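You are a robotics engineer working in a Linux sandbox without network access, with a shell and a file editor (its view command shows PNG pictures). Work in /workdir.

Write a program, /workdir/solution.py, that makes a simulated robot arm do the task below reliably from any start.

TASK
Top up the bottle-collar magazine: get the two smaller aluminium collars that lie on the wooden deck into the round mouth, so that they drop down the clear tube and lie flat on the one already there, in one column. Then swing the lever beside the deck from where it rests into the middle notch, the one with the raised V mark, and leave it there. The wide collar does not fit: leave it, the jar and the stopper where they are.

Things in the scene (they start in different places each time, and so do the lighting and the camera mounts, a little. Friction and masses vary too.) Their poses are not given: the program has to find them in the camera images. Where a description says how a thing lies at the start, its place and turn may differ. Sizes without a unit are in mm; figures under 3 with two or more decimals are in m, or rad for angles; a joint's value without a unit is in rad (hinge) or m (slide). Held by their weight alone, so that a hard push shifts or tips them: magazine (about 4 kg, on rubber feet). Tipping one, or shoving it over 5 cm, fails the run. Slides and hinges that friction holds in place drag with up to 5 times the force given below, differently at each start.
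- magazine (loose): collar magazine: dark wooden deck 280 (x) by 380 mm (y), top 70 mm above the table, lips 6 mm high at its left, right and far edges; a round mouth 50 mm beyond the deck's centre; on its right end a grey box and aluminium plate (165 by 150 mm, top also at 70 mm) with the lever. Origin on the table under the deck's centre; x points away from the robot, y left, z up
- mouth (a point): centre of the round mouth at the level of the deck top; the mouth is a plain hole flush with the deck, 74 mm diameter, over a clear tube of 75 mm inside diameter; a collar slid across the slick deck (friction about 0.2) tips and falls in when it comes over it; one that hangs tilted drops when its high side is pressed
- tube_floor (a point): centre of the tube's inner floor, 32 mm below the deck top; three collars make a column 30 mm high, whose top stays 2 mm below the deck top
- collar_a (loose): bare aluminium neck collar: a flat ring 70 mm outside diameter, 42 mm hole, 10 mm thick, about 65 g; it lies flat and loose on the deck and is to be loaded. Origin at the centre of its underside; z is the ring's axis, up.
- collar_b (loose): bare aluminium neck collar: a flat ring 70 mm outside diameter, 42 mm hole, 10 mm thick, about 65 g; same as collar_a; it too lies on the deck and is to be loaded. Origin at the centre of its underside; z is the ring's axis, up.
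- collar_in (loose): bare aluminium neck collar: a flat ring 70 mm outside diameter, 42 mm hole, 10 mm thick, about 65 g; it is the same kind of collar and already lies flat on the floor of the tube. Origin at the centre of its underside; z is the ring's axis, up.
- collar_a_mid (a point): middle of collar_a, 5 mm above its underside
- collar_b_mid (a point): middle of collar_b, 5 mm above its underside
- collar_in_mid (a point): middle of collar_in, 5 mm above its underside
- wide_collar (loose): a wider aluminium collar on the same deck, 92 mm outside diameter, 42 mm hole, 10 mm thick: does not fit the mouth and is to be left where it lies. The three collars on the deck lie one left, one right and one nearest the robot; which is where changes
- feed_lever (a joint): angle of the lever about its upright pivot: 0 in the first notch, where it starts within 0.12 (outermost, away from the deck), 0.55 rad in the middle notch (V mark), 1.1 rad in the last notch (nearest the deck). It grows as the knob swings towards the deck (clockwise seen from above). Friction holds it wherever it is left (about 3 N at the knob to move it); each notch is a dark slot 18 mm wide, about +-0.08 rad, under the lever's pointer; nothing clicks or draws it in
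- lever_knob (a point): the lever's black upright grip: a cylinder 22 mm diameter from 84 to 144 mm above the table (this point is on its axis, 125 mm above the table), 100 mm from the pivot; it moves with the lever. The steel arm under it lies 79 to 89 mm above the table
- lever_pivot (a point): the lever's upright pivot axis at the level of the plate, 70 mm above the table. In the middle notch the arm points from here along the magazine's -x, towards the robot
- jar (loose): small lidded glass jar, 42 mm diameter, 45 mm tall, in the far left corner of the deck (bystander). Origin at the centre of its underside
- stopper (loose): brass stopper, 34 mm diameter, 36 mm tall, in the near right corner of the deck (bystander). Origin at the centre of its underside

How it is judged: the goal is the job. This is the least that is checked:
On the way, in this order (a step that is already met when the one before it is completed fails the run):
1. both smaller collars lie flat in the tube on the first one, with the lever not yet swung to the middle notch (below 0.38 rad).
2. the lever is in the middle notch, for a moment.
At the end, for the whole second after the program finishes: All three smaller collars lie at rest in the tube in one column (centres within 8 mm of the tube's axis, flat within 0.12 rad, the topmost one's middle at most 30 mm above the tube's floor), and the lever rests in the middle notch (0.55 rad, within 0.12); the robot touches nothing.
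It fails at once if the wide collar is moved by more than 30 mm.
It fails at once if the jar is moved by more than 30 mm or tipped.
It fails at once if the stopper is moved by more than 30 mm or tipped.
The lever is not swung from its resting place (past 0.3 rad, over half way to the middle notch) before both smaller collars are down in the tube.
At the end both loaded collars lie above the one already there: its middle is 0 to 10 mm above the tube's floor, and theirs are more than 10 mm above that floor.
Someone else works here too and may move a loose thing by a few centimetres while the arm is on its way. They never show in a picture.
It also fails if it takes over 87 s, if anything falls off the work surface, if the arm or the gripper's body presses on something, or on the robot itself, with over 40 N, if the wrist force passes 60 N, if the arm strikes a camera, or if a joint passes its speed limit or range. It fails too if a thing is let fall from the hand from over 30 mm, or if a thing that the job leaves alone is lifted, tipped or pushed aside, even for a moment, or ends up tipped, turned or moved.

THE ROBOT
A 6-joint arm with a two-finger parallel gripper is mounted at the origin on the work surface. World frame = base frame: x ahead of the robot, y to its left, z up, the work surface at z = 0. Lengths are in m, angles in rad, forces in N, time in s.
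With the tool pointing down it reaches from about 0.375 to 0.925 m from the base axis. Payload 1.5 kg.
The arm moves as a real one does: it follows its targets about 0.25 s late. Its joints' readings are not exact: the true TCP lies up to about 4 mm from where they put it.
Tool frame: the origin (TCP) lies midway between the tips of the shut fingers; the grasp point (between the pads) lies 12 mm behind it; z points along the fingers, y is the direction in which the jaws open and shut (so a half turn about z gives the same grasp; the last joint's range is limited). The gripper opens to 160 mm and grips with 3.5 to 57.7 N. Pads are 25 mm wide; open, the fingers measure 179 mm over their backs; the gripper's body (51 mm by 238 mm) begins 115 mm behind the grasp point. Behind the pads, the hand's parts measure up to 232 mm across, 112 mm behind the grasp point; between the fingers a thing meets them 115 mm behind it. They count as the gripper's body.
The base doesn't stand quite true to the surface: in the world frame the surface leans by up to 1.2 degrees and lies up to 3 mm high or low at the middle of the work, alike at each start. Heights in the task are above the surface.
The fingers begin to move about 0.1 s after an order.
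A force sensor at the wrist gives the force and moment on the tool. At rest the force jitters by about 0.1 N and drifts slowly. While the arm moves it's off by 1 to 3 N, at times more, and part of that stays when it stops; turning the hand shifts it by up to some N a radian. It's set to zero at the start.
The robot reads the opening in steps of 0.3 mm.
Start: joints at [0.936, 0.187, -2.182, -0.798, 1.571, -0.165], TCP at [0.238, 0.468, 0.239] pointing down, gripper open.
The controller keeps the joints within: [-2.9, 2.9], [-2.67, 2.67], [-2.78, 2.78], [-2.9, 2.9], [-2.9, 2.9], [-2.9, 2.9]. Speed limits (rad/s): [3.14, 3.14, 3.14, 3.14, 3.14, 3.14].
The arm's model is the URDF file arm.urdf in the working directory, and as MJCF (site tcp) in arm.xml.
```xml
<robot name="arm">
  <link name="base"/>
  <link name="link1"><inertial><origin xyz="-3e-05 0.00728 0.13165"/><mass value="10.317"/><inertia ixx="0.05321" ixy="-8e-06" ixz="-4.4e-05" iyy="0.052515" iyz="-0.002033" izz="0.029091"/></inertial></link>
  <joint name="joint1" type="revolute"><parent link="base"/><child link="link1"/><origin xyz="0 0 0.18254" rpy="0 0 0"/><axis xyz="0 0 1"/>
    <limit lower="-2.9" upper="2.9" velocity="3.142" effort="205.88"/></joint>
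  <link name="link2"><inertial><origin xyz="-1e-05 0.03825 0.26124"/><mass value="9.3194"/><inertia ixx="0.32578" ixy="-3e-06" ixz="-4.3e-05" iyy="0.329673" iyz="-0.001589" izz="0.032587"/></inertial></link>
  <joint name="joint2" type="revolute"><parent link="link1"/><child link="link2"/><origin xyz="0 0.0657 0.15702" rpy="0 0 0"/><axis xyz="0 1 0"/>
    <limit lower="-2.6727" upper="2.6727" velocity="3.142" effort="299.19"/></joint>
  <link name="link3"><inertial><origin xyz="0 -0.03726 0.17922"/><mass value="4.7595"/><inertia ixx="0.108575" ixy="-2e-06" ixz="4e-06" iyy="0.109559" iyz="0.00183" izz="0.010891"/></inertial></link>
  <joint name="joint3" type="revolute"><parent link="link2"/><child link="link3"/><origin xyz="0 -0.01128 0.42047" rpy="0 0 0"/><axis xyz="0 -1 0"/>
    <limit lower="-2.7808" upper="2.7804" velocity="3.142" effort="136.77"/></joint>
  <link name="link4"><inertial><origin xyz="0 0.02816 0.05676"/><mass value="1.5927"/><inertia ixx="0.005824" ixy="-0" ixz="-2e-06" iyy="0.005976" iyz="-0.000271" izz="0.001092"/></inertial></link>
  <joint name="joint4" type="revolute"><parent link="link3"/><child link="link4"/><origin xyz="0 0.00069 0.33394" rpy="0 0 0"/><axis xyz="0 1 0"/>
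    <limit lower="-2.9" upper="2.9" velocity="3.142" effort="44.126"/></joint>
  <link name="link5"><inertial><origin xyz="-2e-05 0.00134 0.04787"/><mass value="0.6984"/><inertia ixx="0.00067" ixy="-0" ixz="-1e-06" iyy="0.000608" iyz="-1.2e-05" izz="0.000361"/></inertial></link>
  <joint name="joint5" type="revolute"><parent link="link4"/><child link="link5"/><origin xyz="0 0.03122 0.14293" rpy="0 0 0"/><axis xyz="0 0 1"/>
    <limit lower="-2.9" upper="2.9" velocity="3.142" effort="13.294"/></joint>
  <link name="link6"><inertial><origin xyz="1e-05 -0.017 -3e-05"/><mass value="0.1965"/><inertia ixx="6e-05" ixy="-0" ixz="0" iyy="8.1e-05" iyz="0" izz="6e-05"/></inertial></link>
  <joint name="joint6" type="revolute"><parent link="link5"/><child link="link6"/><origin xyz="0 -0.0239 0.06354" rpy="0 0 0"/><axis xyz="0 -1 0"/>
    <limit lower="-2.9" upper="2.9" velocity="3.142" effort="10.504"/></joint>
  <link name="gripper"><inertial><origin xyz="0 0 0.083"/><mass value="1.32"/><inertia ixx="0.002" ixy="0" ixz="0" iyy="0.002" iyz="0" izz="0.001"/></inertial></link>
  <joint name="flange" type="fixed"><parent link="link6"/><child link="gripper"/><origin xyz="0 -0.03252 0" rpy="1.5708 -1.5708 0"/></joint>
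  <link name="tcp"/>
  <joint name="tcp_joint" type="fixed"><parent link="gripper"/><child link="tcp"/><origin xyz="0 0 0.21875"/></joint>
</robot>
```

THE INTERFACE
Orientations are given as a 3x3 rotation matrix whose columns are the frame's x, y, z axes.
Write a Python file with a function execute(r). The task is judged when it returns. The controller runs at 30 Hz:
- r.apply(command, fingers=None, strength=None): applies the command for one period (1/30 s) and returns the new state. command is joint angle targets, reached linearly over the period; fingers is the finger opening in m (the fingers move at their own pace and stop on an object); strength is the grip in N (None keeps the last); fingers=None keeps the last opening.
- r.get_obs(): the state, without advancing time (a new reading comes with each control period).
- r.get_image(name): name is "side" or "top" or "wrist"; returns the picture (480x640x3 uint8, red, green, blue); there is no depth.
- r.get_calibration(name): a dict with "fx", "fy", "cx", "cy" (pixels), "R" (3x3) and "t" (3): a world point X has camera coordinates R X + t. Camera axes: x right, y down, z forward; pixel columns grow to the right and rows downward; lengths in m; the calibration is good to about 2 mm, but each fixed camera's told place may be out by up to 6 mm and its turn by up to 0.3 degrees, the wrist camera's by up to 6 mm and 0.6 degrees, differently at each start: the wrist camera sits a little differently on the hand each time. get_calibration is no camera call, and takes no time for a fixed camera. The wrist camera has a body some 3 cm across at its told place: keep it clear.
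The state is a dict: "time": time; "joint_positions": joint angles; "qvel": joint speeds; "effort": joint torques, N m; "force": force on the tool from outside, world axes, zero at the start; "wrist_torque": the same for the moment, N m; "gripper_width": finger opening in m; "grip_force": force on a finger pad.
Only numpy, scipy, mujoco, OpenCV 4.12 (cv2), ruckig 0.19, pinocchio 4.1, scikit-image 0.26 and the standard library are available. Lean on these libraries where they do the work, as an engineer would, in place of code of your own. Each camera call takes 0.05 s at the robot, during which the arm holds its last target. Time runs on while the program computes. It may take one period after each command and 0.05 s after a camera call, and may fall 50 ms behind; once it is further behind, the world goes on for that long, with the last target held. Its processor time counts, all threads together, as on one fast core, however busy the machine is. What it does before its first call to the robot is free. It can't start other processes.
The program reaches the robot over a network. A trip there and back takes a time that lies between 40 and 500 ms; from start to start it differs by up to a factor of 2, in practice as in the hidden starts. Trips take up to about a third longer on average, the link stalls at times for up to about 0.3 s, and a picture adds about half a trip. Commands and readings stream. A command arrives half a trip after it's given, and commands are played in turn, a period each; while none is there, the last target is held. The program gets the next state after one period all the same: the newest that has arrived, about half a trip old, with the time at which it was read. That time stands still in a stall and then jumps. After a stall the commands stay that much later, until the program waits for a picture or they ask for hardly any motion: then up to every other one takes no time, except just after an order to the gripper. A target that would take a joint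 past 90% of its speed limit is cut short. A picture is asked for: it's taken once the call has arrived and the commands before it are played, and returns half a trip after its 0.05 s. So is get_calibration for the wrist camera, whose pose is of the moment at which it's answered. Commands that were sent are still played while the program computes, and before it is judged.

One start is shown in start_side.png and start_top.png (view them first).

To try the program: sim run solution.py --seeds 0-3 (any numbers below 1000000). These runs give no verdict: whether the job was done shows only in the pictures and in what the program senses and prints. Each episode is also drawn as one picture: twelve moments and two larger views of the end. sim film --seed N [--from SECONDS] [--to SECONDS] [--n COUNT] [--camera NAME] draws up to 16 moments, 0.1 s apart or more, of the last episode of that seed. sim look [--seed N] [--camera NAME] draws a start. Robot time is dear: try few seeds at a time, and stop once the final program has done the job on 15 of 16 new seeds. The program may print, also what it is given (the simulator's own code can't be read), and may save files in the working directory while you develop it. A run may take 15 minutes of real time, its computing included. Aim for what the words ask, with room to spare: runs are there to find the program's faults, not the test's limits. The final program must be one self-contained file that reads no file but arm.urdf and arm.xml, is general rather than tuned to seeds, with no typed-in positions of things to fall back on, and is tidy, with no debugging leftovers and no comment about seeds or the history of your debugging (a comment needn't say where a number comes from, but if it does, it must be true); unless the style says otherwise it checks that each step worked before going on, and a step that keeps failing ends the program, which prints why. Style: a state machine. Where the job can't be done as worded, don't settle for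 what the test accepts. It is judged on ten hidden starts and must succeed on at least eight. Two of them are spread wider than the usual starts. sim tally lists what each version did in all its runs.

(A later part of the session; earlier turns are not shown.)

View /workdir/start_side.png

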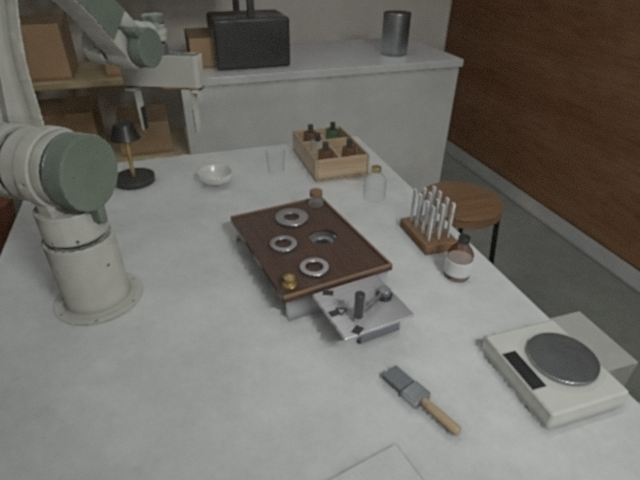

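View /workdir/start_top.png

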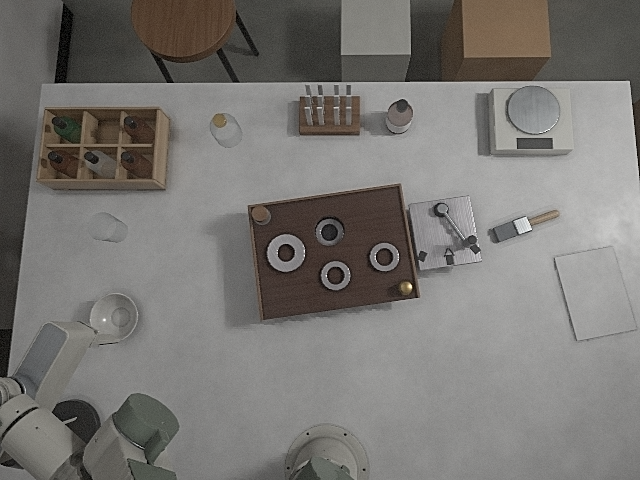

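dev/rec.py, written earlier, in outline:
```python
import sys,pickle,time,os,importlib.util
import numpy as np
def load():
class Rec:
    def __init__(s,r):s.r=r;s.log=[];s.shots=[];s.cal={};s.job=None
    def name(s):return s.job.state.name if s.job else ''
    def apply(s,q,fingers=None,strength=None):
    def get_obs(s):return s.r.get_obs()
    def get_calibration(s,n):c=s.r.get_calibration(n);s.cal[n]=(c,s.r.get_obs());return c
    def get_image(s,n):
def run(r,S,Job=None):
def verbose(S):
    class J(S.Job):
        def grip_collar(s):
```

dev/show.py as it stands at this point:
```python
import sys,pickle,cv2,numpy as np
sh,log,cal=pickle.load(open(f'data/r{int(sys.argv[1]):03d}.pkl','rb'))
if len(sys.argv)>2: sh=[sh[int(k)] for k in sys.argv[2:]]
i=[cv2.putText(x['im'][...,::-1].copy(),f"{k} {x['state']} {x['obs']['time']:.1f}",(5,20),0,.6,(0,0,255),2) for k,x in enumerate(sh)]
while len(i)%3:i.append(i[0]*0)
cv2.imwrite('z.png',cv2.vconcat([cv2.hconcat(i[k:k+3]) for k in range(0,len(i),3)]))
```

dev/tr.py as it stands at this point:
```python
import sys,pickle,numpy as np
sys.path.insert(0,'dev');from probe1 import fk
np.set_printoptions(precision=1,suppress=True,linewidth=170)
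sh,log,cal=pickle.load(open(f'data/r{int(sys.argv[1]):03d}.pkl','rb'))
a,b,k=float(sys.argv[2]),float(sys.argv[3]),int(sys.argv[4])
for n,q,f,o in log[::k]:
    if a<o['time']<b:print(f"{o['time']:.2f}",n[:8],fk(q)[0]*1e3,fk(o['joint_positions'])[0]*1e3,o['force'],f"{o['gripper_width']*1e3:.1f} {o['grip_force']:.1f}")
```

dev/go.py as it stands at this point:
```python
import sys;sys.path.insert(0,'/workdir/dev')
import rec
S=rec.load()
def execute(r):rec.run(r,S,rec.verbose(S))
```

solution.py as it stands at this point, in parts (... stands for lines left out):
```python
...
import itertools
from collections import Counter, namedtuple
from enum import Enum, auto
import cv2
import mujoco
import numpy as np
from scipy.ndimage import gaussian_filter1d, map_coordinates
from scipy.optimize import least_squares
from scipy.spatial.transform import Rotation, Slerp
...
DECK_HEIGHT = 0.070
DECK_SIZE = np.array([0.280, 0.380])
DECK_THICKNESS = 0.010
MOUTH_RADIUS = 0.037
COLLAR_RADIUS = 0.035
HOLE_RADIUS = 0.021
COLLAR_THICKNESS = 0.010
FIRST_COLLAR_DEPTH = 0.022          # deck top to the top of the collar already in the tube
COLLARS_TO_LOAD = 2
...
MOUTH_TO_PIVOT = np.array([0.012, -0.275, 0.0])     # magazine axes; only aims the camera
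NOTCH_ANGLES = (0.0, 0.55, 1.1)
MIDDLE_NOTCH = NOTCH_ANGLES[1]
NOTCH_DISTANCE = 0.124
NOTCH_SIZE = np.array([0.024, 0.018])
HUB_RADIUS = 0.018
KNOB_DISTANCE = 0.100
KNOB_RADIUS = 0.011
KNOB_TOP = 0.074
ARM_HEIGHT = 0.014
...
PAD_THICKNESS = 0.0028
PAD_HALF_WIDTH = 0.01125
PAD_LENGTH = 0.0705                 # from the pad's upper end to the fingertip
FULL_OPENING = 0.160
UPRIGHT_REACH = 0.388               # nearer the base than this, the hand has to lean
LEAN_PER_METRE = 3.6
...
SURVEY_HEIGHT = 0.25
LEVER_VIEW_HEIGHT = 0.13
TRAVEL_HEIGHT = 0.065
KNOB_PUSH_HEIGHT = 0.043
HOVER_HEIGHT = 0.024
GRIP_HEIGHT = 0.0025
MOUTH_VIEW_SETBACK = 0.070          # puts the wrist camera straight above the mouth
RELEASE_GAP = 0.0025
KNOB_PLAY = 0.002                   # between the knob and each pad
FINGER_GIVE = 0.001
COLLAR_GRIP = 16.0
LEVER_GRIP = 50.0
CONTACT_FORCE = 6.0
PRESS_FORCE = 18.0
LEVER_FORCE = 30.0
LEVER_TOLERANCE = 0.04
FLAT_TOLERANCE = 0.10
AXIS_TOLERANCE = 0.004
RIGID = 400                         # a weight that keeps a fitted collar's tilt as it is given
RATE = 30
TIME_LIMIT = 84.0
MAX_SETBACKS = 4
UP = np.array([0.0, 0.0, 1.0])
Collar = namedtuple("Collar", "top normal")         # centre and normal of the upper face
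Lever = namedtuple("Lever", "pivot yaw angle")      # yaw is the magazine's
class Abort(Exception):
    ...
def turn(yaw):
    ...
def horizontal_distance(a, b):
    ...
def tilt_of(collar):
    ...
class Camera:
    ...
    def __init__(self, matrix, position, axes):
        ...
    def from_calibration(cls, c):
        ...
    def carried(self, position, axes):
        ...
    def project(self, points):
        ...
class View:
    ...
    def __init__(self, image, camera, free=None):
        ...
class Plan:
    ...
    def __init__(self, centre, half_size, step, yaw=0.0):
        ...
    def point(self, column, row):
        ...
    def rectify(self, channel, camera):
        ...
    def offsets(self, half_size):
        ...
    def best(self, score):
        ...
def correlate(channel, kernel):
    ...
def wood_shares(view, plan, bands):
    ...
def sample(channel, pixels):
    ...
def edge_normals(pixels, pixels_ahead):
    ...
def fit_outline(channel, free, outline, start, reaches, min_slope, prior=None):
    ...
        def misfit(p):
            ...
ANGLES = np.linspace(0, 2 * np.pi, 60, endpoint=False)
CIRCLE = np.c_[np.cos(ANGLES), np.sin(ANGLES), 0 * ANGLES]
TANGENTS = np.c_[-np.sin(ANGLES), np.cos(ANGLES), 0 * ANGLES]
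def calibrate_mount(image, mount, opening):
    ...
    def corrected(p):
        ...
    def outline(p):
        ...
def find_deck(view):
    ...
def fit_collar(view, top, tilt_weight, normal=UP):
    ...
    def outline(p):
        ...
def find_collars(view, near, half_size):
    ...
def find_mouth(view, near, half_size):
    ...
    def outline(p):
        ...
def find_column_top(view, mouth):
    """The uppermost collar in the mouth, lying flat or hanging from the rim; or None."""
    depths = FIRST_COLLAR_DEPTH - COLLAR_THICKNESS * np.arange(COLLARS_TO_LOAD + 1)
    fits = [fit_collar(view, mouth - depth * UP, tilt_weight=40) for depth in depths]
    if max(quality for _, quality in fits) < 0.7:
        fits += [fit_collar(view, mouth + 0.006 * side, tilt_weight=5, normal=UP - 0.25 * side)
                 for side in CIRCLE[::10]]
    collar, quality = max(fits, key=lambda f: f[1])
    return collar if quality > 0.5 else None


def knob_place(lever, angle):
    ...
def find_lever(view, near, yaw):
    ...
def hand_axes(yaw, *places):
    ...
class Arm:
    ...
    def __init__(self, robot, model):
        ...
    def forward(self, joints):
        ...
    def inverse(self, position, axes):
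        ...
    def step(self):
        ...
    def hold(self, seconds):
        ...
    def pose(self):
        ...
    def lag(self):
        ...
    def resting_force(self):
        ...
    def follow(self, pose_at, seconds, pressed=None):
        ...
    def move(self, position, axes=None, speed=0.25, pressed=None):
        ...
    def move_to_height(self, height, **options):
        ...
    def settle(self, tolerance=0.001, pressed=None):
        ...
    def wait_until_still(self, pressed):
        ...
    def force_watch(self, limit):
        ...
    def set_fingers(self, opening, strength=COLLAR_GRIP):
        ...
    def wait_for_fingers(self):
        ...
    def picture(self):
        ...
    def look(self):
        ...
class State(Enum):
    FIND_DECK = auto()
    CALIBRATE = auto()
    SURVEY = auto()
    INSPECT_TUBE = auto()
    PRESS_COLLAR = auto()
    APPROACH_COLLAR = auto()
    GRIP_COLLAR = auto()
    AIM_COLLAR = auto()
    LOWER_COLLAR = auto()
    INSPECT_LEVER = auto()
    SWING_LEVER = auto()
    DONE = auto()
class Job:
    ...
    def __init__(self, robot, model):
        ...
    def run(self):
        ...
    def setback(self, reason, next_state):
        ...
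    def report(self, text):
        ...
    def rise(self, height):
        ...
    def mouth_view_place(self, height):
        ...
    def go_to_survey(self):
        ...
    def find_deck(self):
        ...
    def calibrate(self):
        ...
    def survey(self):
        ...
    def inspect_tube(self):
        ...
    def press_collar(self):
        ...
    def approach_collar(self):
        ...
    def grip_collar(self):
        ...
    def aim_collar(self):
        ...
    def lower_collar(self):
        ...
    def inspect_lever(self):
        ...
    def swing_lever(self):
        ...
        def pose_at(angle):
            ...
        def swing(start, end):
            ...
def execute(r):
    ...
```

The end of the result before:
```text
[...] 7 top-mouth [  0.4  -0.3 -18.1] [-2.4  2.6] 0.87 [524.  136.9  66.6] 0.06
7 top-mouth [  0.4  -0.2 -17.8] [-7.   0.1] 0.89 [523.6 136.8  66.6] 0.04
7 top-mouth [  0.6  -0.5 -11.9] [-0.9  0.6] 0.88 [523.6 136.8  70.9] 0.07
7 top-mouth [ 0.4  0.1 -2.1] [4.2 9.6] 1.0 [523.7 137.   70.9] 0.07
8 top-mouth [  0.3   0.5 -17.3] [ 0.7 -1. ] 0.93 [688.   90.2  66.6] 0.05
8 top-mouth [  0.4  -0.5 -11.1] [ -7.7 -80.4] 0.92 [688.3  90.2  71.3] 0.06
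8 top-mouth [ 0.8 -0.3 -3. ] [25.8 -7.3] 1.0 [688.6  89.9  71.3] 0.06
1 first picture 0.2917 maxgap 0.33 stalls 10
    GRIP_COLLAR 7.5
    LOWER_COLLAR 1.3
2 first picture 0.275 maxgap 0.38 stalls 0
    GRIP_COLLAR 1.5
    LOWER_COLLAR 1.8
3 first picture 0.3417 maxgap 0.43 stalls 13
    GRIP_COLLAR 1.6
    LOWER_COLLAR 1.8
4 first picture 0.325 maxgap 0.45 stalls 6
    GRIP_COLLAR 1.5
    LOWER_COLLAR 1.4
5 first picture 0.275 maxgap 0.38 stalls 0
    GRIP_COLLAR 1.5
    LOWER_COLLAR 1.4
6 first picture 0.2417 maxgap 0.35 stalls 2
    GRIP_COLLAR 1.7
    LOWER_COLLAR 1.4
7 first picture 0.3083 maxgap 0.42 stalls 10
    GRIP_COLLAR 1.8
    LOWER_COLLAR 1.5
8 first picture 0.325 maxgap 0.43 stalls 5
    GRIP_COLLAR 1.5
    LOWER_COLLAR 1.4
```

```bash
cd /workdir; sed -i 's/mouth - depth \* UP, tilt_weight=40)/mouth - depth * UP, tilt_weight=100)/' solution.py
cat > dev/f1.py <<'E'
import sys;sys.path.insert(0,'/workdir/dev')
import rec,numpy as np
S=rec.load()
class J(rec.verbose(S)):
    n=S.Counter()
    def once(s,k):s.n[k]+=1;return s.n[k]
    def approach_collar(s):
        if s.once('a')==1:s.collars[0]=s.collars[0]._replace(top=s.collars[0].top+[.03,.02,0])
        return super().approach_collar()
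    def grip_collar(s):
        if s.once('g')==1:s.collars[0]=s.collars[0]._replace(top=s.collars[0].top+[0,.012,0])
        return super().grip_collar()
    def lower_collar(s):
        k=s.once('l');m=s.mouth
        if k==1:s.mouth=m+[.004,0,0]
        if k==3:s.mouth=m+[0,.004,0]
        n=super().lower_collar();s.mouth=m;return n
def execute(r):rec.run(r,S,J)
E
cat > dev/f2.py <<'E'
import sys;sys.path.insert(0,'/workdir/dev')
import rec,numpy as np
S=rec.load()
S.UPRIGHT_REACH=.46
class J(rec.verbose(S)):
    pass
def execute(r):rec.run(r,S,J)
E
cat > dev/f3.py <<'E'
import sys;sys.path.insert(0,'/workdir/dev')
import rec,numpy as np
S=rec.load()
class J(rec.verbose(S)):
    k=0
    def lower_collar(s):
        s.k+=1;a=s.arm
        if s.k>2:return super().lower_collar()
        a.move(np.r_[s.mouth[:2]+([.005,.005],[-.002,-.006])[s.k-1],a.position[2]],speed=.1);a.move_to_height(s.mouth[2]+.004,speed=.03);a.settle();a.set_fingers(0);a.wait_for_fingers()
        return S.State.INSPECT_TUBE
def execute(r):rec.run(r,S,J)
E
sim run dev/f1.py --seeds 6; sim run dev/f2.py --seeds 5; sim run dev/f3.py --seeds 8
```

```text
seed 6: ran (39.09 s, 0.4 s of it while the program computed)
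  peaks (forces smoothed over 0.04 s; joint_speed as a share of its limit): {'wrist_N': 25.32, 'joint_speed': 0.3}
  printed:
      5.6 s INSPECT_TUBE: column 1.00 collars high, top tilted by 0.001 rad
      7.2 s APPROACH_COLLAR: the collar is not below the hand
     11.0 s INSPECT_TUBE: column 0.95 collars high, top tilted by 0.002 rad
     14.2 s GRIP_COLLAR: the fingers met something on the way into the hole
     14.2 s GRIP_COLLAR: top [543.2  85.5  80.2] width 0.3 grip 3.9
     15.8 s APPROACH_COLLAR: the collar is 12 mm from where it was
     20.1 s GRIP_COLLAR: top [544.1  73.4  80.6] width 18.4 grip 11.4
     21.2 s AIM_COLLAR: held [-0.3  0.5 -7. ] n [-0.5  0.2] mouth [656.7  93.5  70.7] d [0.5 0.3]
     24.1 s LOWER_COLLAR: the collar caught on the way down
     25.4 s AIM_COLLAR: held [-2.2  0.8 -3.8] n [-0.2  0. ] mouth [655.9  93.2  70.7] d [-0.8 -0.2]
     28.7 s LOWER_COLLAR: the collar caught on the way down
     30.0 s AIM_COLLAR: held [-3.2  1.  -2. ] n [-0.1  0. ] mouth [656.   93.3  70.7] d [0. 0.]
     33.1 s LOWER_COLLAR: the collar caught on the way down
     34.5 s AIM_COLLAR: held [-1.6  0.7 -9.2] n [-0.1  0. ] mouth [656.   93.2  70.7] d [ 0.  -0.1]
     37.7 s LOWER_COLLAR: the collar caught on the way down
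     37.7 s LOWER_COLLAR: ABORT it keeps failing: the collar caught on the way down
    mount [  77.8  -12.7 -200.3] [-1.2 -3.2  2.7] [-2.7  5.3 -0.5]
    saved 9
seed 6 drawn, picture: /workdir/pics/film_11_6.png
1 run
seed 5: ran (44.36 s, 0.49 s of it while the program computed)
  peaks (forces smoothed over 0.04 s; joint_speed as a share of its limit): {'wrist_N': 20.69, 'joint_speed': 0.39}
  printed:
      5.3 s INSPECT_TUBE: column 1.00 collars high, top tilted by 0.000 rad
      9.8 s GRIP_COLLAR: top [468.5  82.7  80. ] width 17.0 grip 13.7
     11.2 s AIM_COLLAR: held [ 0. -0. -8.] n [-0.7  0.2] mouth [509.1 183.8  71.1] d [0.2 0.5]
     16.9 s INSPECT_TUBE: column 2.04 collars high, top tilted by 0.001 rad
     21.3 s GRIP_COLLAR: top [375.1 199.   79.9] width 18.4 grip 13.8
     22.6 s AIM_COLLAR: held [-1.1  0.1 -5.8] n [-126.8   13.4] mouth [510.5 183.4  71.1] d [1.5 0. ]
     25.2 s LOWER_COLLAR: the collar caught on the way down
     26.5 s AIM_COLLAR: held [-0.9 -0.  -6.7] n [-187.7   20.1] mouth [509.  184.6  71.1] d [-1.5  1.1]
     31.2 s INSPECT_TUBE: column 2.92 collars high, top tilted by 0.002 rad
     33.9 s INSPECT_LEVER: lever at 0.10 rad
     42.9 s INSPECT_LEVER: lever at 0.56 rad
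     42.9 s DONE: SUCCESS
    mount [  77.8  -12.7 -200.3] [-5.  -2.7 -3.8] [ 0.9 -0.5 -5.7]
    saved 10
seed 5 drawn, picture: /workdir/pics/film_12_5.png
1 run
seed 8: ran (38.03 s, 0.61 s of it while the program computed)
  peaks (forces smoothed over 0.04 s; joint_speed as a share of its limit): {'wrist_N': 7.5, 'joint_speed': 0.35}
  printed:
      5.2 s INSPECT_TUBE: column 1.00 collars high, top tilted by 0.001 rad
      9.8 s GRIP_COLLAR: top [515.3 -13.6  79.4] width 17.0 grip 13.7
     11.3 s AIM_COLLAR: held [ 0.2  0.3 -8.4] n [-0.4  0.1] mouth [584.9 116.   70.7] d [0.3 0.4]
     15.1 s INSPECT_TUBE: column 1.84 collars high, top tilted by 0.002 rad
     19.8 s GRIP_COLLAR: top [441.4 210.5  80.8] width 17.7 grip 13.8
     21.4 s AIM_COLLAR: held [ 0.1  0.3 -7.9] n [-0.6  0.1] mouth [584.9 115.3  70.7] d [ 0.5 -0.2]
     25.1 s INSPECT_TUBE: column 3.02 collars high, top tilted by 0.001 rad
     27.8 s INSPECT_LEVER: lever at 0.13 rad
     36.5 s INSPECT_LEVER: lever at 0.54 rad
     36.5 s DONE: SUCCESS
    mount [  77.8  -12.7 -200.3] [ 0.4  1.5 -0.3] [ 5.9  2.7 -6.3]
    saved 11
seed 8 drawn, picture: /workdir/pics/film_13_8.png
1 run
```

```bash
cd /workdir; python dev/show.py 9 4 7 10 11 12 13; cp z.png z1.png;  python dev/show.py 10 7 8 9; cp z.png z2.png; python dev/show.py 11 5 6 9; python -c "
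import cv2
cv2.imwrite('z.png',cv2.vconcat([cv2.imread(f) for f in('z1.png','z2.png','z.png')]))"; python dev/tr.py 9 22.5 28.5 5;python dev/tr.py 10 23.5 31 6
```

View /workdir/z.png

```text
22.61 LOWER_CO [661.   93.9  77.8] [659.8  93.8  78.8] [ 0.2 -0.5 -1.3] 18.4 11.4
22.77 LOWER_CO [661.   93.9  77.8] [660.9  93.9  78.4] [ 0.1 -0.5 -1.1] 18.4 11.4
22.94 LOWER_CO [661.   93.9  77.5] [661.1  93.9  78.1] [ 0.  -0.3 -1. ] 18.4 11.4
23.11 LOWER_CO [661.   93.9  76.1] [661.1  93.9  77.9] [ 0.1 -0.5 -0.9] 18.4 11.4
23.27 LOWER_CO [661.   93.9  73.8] [661.1  94.   77.5] [ 0.1 -0.4 -0.9] 18.4 11.4
23.44 LOWER_CO [661.   93.9  70.8] [661.2  93.9  76.2] [ 0.  -0.5 -1. ] 18.4 11.4
23.61 LOWER_CO [661.   93.9  67.4] [661.2  93.9  74.1] [ 0.1 -0.7 -0.6] 18.4 11.4
23.77 LOWER_CO [661.   93.9  63.9] [662.6  94.   72.7] [-1.2 -0.6  5.2] 18.4 12.6
23.94 LOWER_CO [661.   93.9  77.2] [663.   93.9  70.2] [-5.7 -1.  12.4] 18.4 15.1
24.11 LOWER_CO [661.   93.9  94. ] [663.5  93.9  69.6] [-5.6 -1.1 13.6] 18.4 16.6
24.27 AIM_COLL [649.3  91.8  94.7] [659.1  94.   74.3] [-0.3 -0.6 -3.1] 18.4 15.9
24.44 AIM_COLL [616.6  85.7  94.7] [661.7  94.   90.3] [ 0.7 -0.3 -0.7] 18.4 15.9
24.61 AIM_COLL [589.4  80.6  94.7] [647.3  92.5  93.3] [ 1.   0.6 -0.8] 18.4 15.9
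24.77 AIM_COLL [586.2  80.   94.7] [620.4  87.4  94.1] [-0.5 -0.5 -0.6] 18.4 15.9
24.94 AIM_COLL [586.2  80.   94.7] [597.   83.1  94.3] [-0.3 -0.8 -1. ] 18.4 15.9
25.11 AIM_COLL [586.2  80.   94.7] [589.8  81.2  95.1] [ 0.2 -0.2 -0.6] 18.4 15.9
25.57 LOWER_CO [588.6  80.5  94.7] [586.4  80.1  94.7] [ 0.5 -0.3 -0.8] 18.4 15.9
25.73 LOWER_CO [610.3  84.7  94.7] [586.3  80.   94.7] [ 0.3 -0.3 -0.8] 18.4 15.9
25.90 LOWER_CO [639.5  90.4  94.7] [591.5  80.2  95.1] [-0.9 -1.  -0.7] 18.4 15.9
26.07 LOWER_CO [657.5  93.9  94.7] [611.2  83.7  95. ] [-0.7 -0.7 -0.5] 18.4 15.9
26.23 LOWER_CO [658.1  94.   89.8] [636.   88.5  94.7] [ 1.1 -0.6 -1. ] 18.4 15.9
26.40 LOWER_CO [658.1  94.   81.3] [651.9  91.6  94.3] [ 0.9 -0.3 -1.1] 18.4 15.9
26.57 LOWER_CO [658.1  94.   80.9] [655.5  93.2  89. ] [ 0.5 -0.6 -0.8] 18.4 15.9
26.73 LOWER_CO [658.1  94.   80.9] [656.3  93.6  82.4] [ 0.3 -0.5 -1.3] 18.4 15.9
26.90 LOWER_CO [658.1  94.   80.9] [657.7  93.9  81.5] [ 0.1 -0.5 -0.9] 18.4 15.9
27.07 LOWER_CO [658.1  94.   80.8] [658.1  94.   81.3] [ 0.  -0.5 -0.9] 18.4 15.9
27.23 LOWER_CO [658.1  94.   79.6] [658.1  94.   81.1] [ 0.1 -0.6 -0.8] 18.4 15.9
27.40 LOWER_CO [658.1  94.   77.5] [658.2  94.   80.8] [ 0.1 -0.5 -0.9] 18.4 15.9
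27.57 LOWER_CO [658.1  94.   74.6] [658.3  94.   79.7] [ 0.1 -0.4 -0.9] 18.4 15.9
27.73 LOWER_CO [658.1  94.   71.2] [658.3  94.   77.7] [-0.1 -0.6 -0.9] 18.4 15.9
27.90 LOWER_CO [658.1  94.   67.7] [658.5  94.   75.1] [ 0.  -0.7 -0.8] 18.4 15.9
28.07 LOWER_CO [658.1  94.   64.3] [658.6  94.   71.9] [ 0.2 -0.4 -0.9] 18.4 15.9
28.23 LOWER_CO [658.1  94.   61.3] [659.1  93.9  69.1] [-1.6 -1.1  3.4] 18.4 16.1
28.40 LOWER_CO [658.1  94.   65.7] [659.4  93.6  66.8] [-9.4 -1.6 13.6] 18.4 17.9
23.65 LOWER_CO [510.8 183.4  79.3] [508.3 183.1  86.4] [ 0.1 -0.4 -1.3] 18.4 13.8
23.85 LOWER_CO [510.8 183.4  79.3] [509.6 183.2  80.4] [ 0.6 -0.5 -1.4] 18.4 13.8
24.05 LOWER_CO [510.8 183.4  79.3] [510.7 183.4  79.8] [ 0.4 -0.4 -0.9] 18.4 13.8
24.25 LOWER_CO [510.8 183.4  78.2] [510.8 183.4  79.6] [ 0.5 -0.3 -0.9] 18.4 13.8
24.45 LOWER_CO [510.8 183.4  74.7] [511.  183.5  79.1] [ 0.5 -0.3 -0.9] 18.4 13.8
24.65 LOWER_CO [510.8 183.4  70.4] [511.4 183.5  77.1] [ 0.6 -0.3 -0.9] 18.4 13.8
24.85 LOWER_CO [510.8 183.4  67. ] [511.6 183.6  73.5] [-0.5 -0.7  2.7] 18.4 14.3
25.05 LOWER_CO [510.8 183.4  80.9] [513.4 184.1  71.7] [-6.3 -0.7 17. ] 18.4 17.8
25.25 AIM_COLL [510.  183.3  95.1] [512.7 183.9  72.3] [2.1 0.9 2.6] 18.4 16.7
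25.45 AIM_COLL [481.7 180.2  95.2] [511.  183.4  86.6] [ 1.4 -0.2 -0.3] 18.4 16.5
25.65 AIM_COLL [445.8 176.2  95.1] [500.7 181.6  93.9] [ 2.1 -0.  -1.1] 18.4 16.5
25.85 AIM_COLL [439.3 175.4  95.1] [469.4 177.7  94.5] [ 0.8 -0.1 -0.9] 18.4 16.5
26.05 AIM_COLL [439.3 175.4  95.1] [446.3 175.4  94.9] [-0.5 -0.6 -0.7] 18.4 16.5
26.25 AIM_COLL [439.3 175.4  95.1] [441.6 175.3  95.3] [ 0.3 -0.3 -0.8] 18.4 16.5
26.71 LOWER_CO [453.7 177.3  95.2] [439.4 175.4  95.1] [ 0.6 -0.3 -0.9] 18.4 16.5
26.91 LOWER_CO [488.9 181.9  95.2] [443.2 176.2  95.3] [-0.4 -0.2 -0.8] 18.4 16.5
27.11 LOWER_CO [508.7 184.5  95.1] [467.7 180.1  95.3] [ 0.7 -0.3 -0.9] 18.4 16.5
27.31 LOWER_CO [508.7 184.5  85.7] [495.7 183.8  95.2] [ 1.3  0.2 -0.9] 18.4 16.5
27.51 LOWER_CO [508.7 184.5  80.6] [505.3 184.7  91.3] [ 0.8 -0.2 -0.2] 18.4 16.5
27.71 LOWER_CO [508.7 184.5  80.6] [506.6 184.3  82.7] [ 0.3 -0.4 -1.2] 18.4 16.5
27.91 LOWER_CO [508.7 184.5  80.6] [508.3 184.5  81.2] [ 0.4 -0.4 -0.9] 18.4 16.5
28.11 LOWER_CO [508.7 184.5  80.1] [508.7 184.5  80.9] [ 0.5 -0.4 -0.9] 18.4 16.5
28.31 LOWER_CO [508.7 184.5  77.3] [508.8 184.5  80.6] [ 0.5 -0.4 -1. ] 18.4 16.5
28.51 LOWER_CO [508.7 184.5  73.1] [509.1 184.5  79.2] [ 0.3 -0.4 -0.7] 18.4 16.5
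28.71 LOWER_CO [508.7 184.5  69.2] [509.5 184.6  76.1] [ 0.4 -0.4 -0.8] 18.4 16.5
28.91 LOWER_CO [508.7 184.5  67.1] [508.9 184.5  71.8] [ 0.4 -0.5 -1. ] 18.4 16.5
29.11 LOWER_CO [508.7 184.5  67.1] [508.7 184.5  68.6] [ 0.4 -0.5 -1.2] 18.4 16.5
29.31 LOWER_CO [508.7 184.5  67.1] [508.8 184.5  67.5] [ 0.4 -0.3 -0.8] 18.4 16.5
29.51 LOWER_CO [508.7 184.5  67.1] [509.  184.5  67.4] [ 0.6 -0.1 -0.1] 6.8 0.0
29.71 INSPECT_ [508.7 184.5  73.1] [508.9 184.5  67.3] [ 0.4 -0.4 -0.1] 0.3 0.0
29.91 INSPECT_ [508.7 184.5  94.4] [508.1 184.3  67.6] [ 0.5 -0.6 -0.6] 0.3 0.0
30.11 INSPECT_ [493.9 182.8 103.7] [508.3 184.4  82.3] [0.3 0.2 0.2] 0.3 0.0
30.31 INSPECT_ [458.  178.8 124.4] [505.9 183.4  96.6] [ 2.1 -0.4 -0.1] 0.3 0.0
30.51 INSPECT_ [437.8 176.5 136.1] [480.5 180.4 111.7] [ 0.2  0.  -0.5] 0.3 0.0
30.71 INSPECT_ [437.8 176.5 136.1] [451.7 177.7 128.7] [-0.2 -0.1  0.5] 0.3 0.0
30.91 INSPECT_ [437.8 176.5 136.1] [441.5 176.6 135.2] [ 0.3 -0.5 -0.1] 0.3 0.0
```

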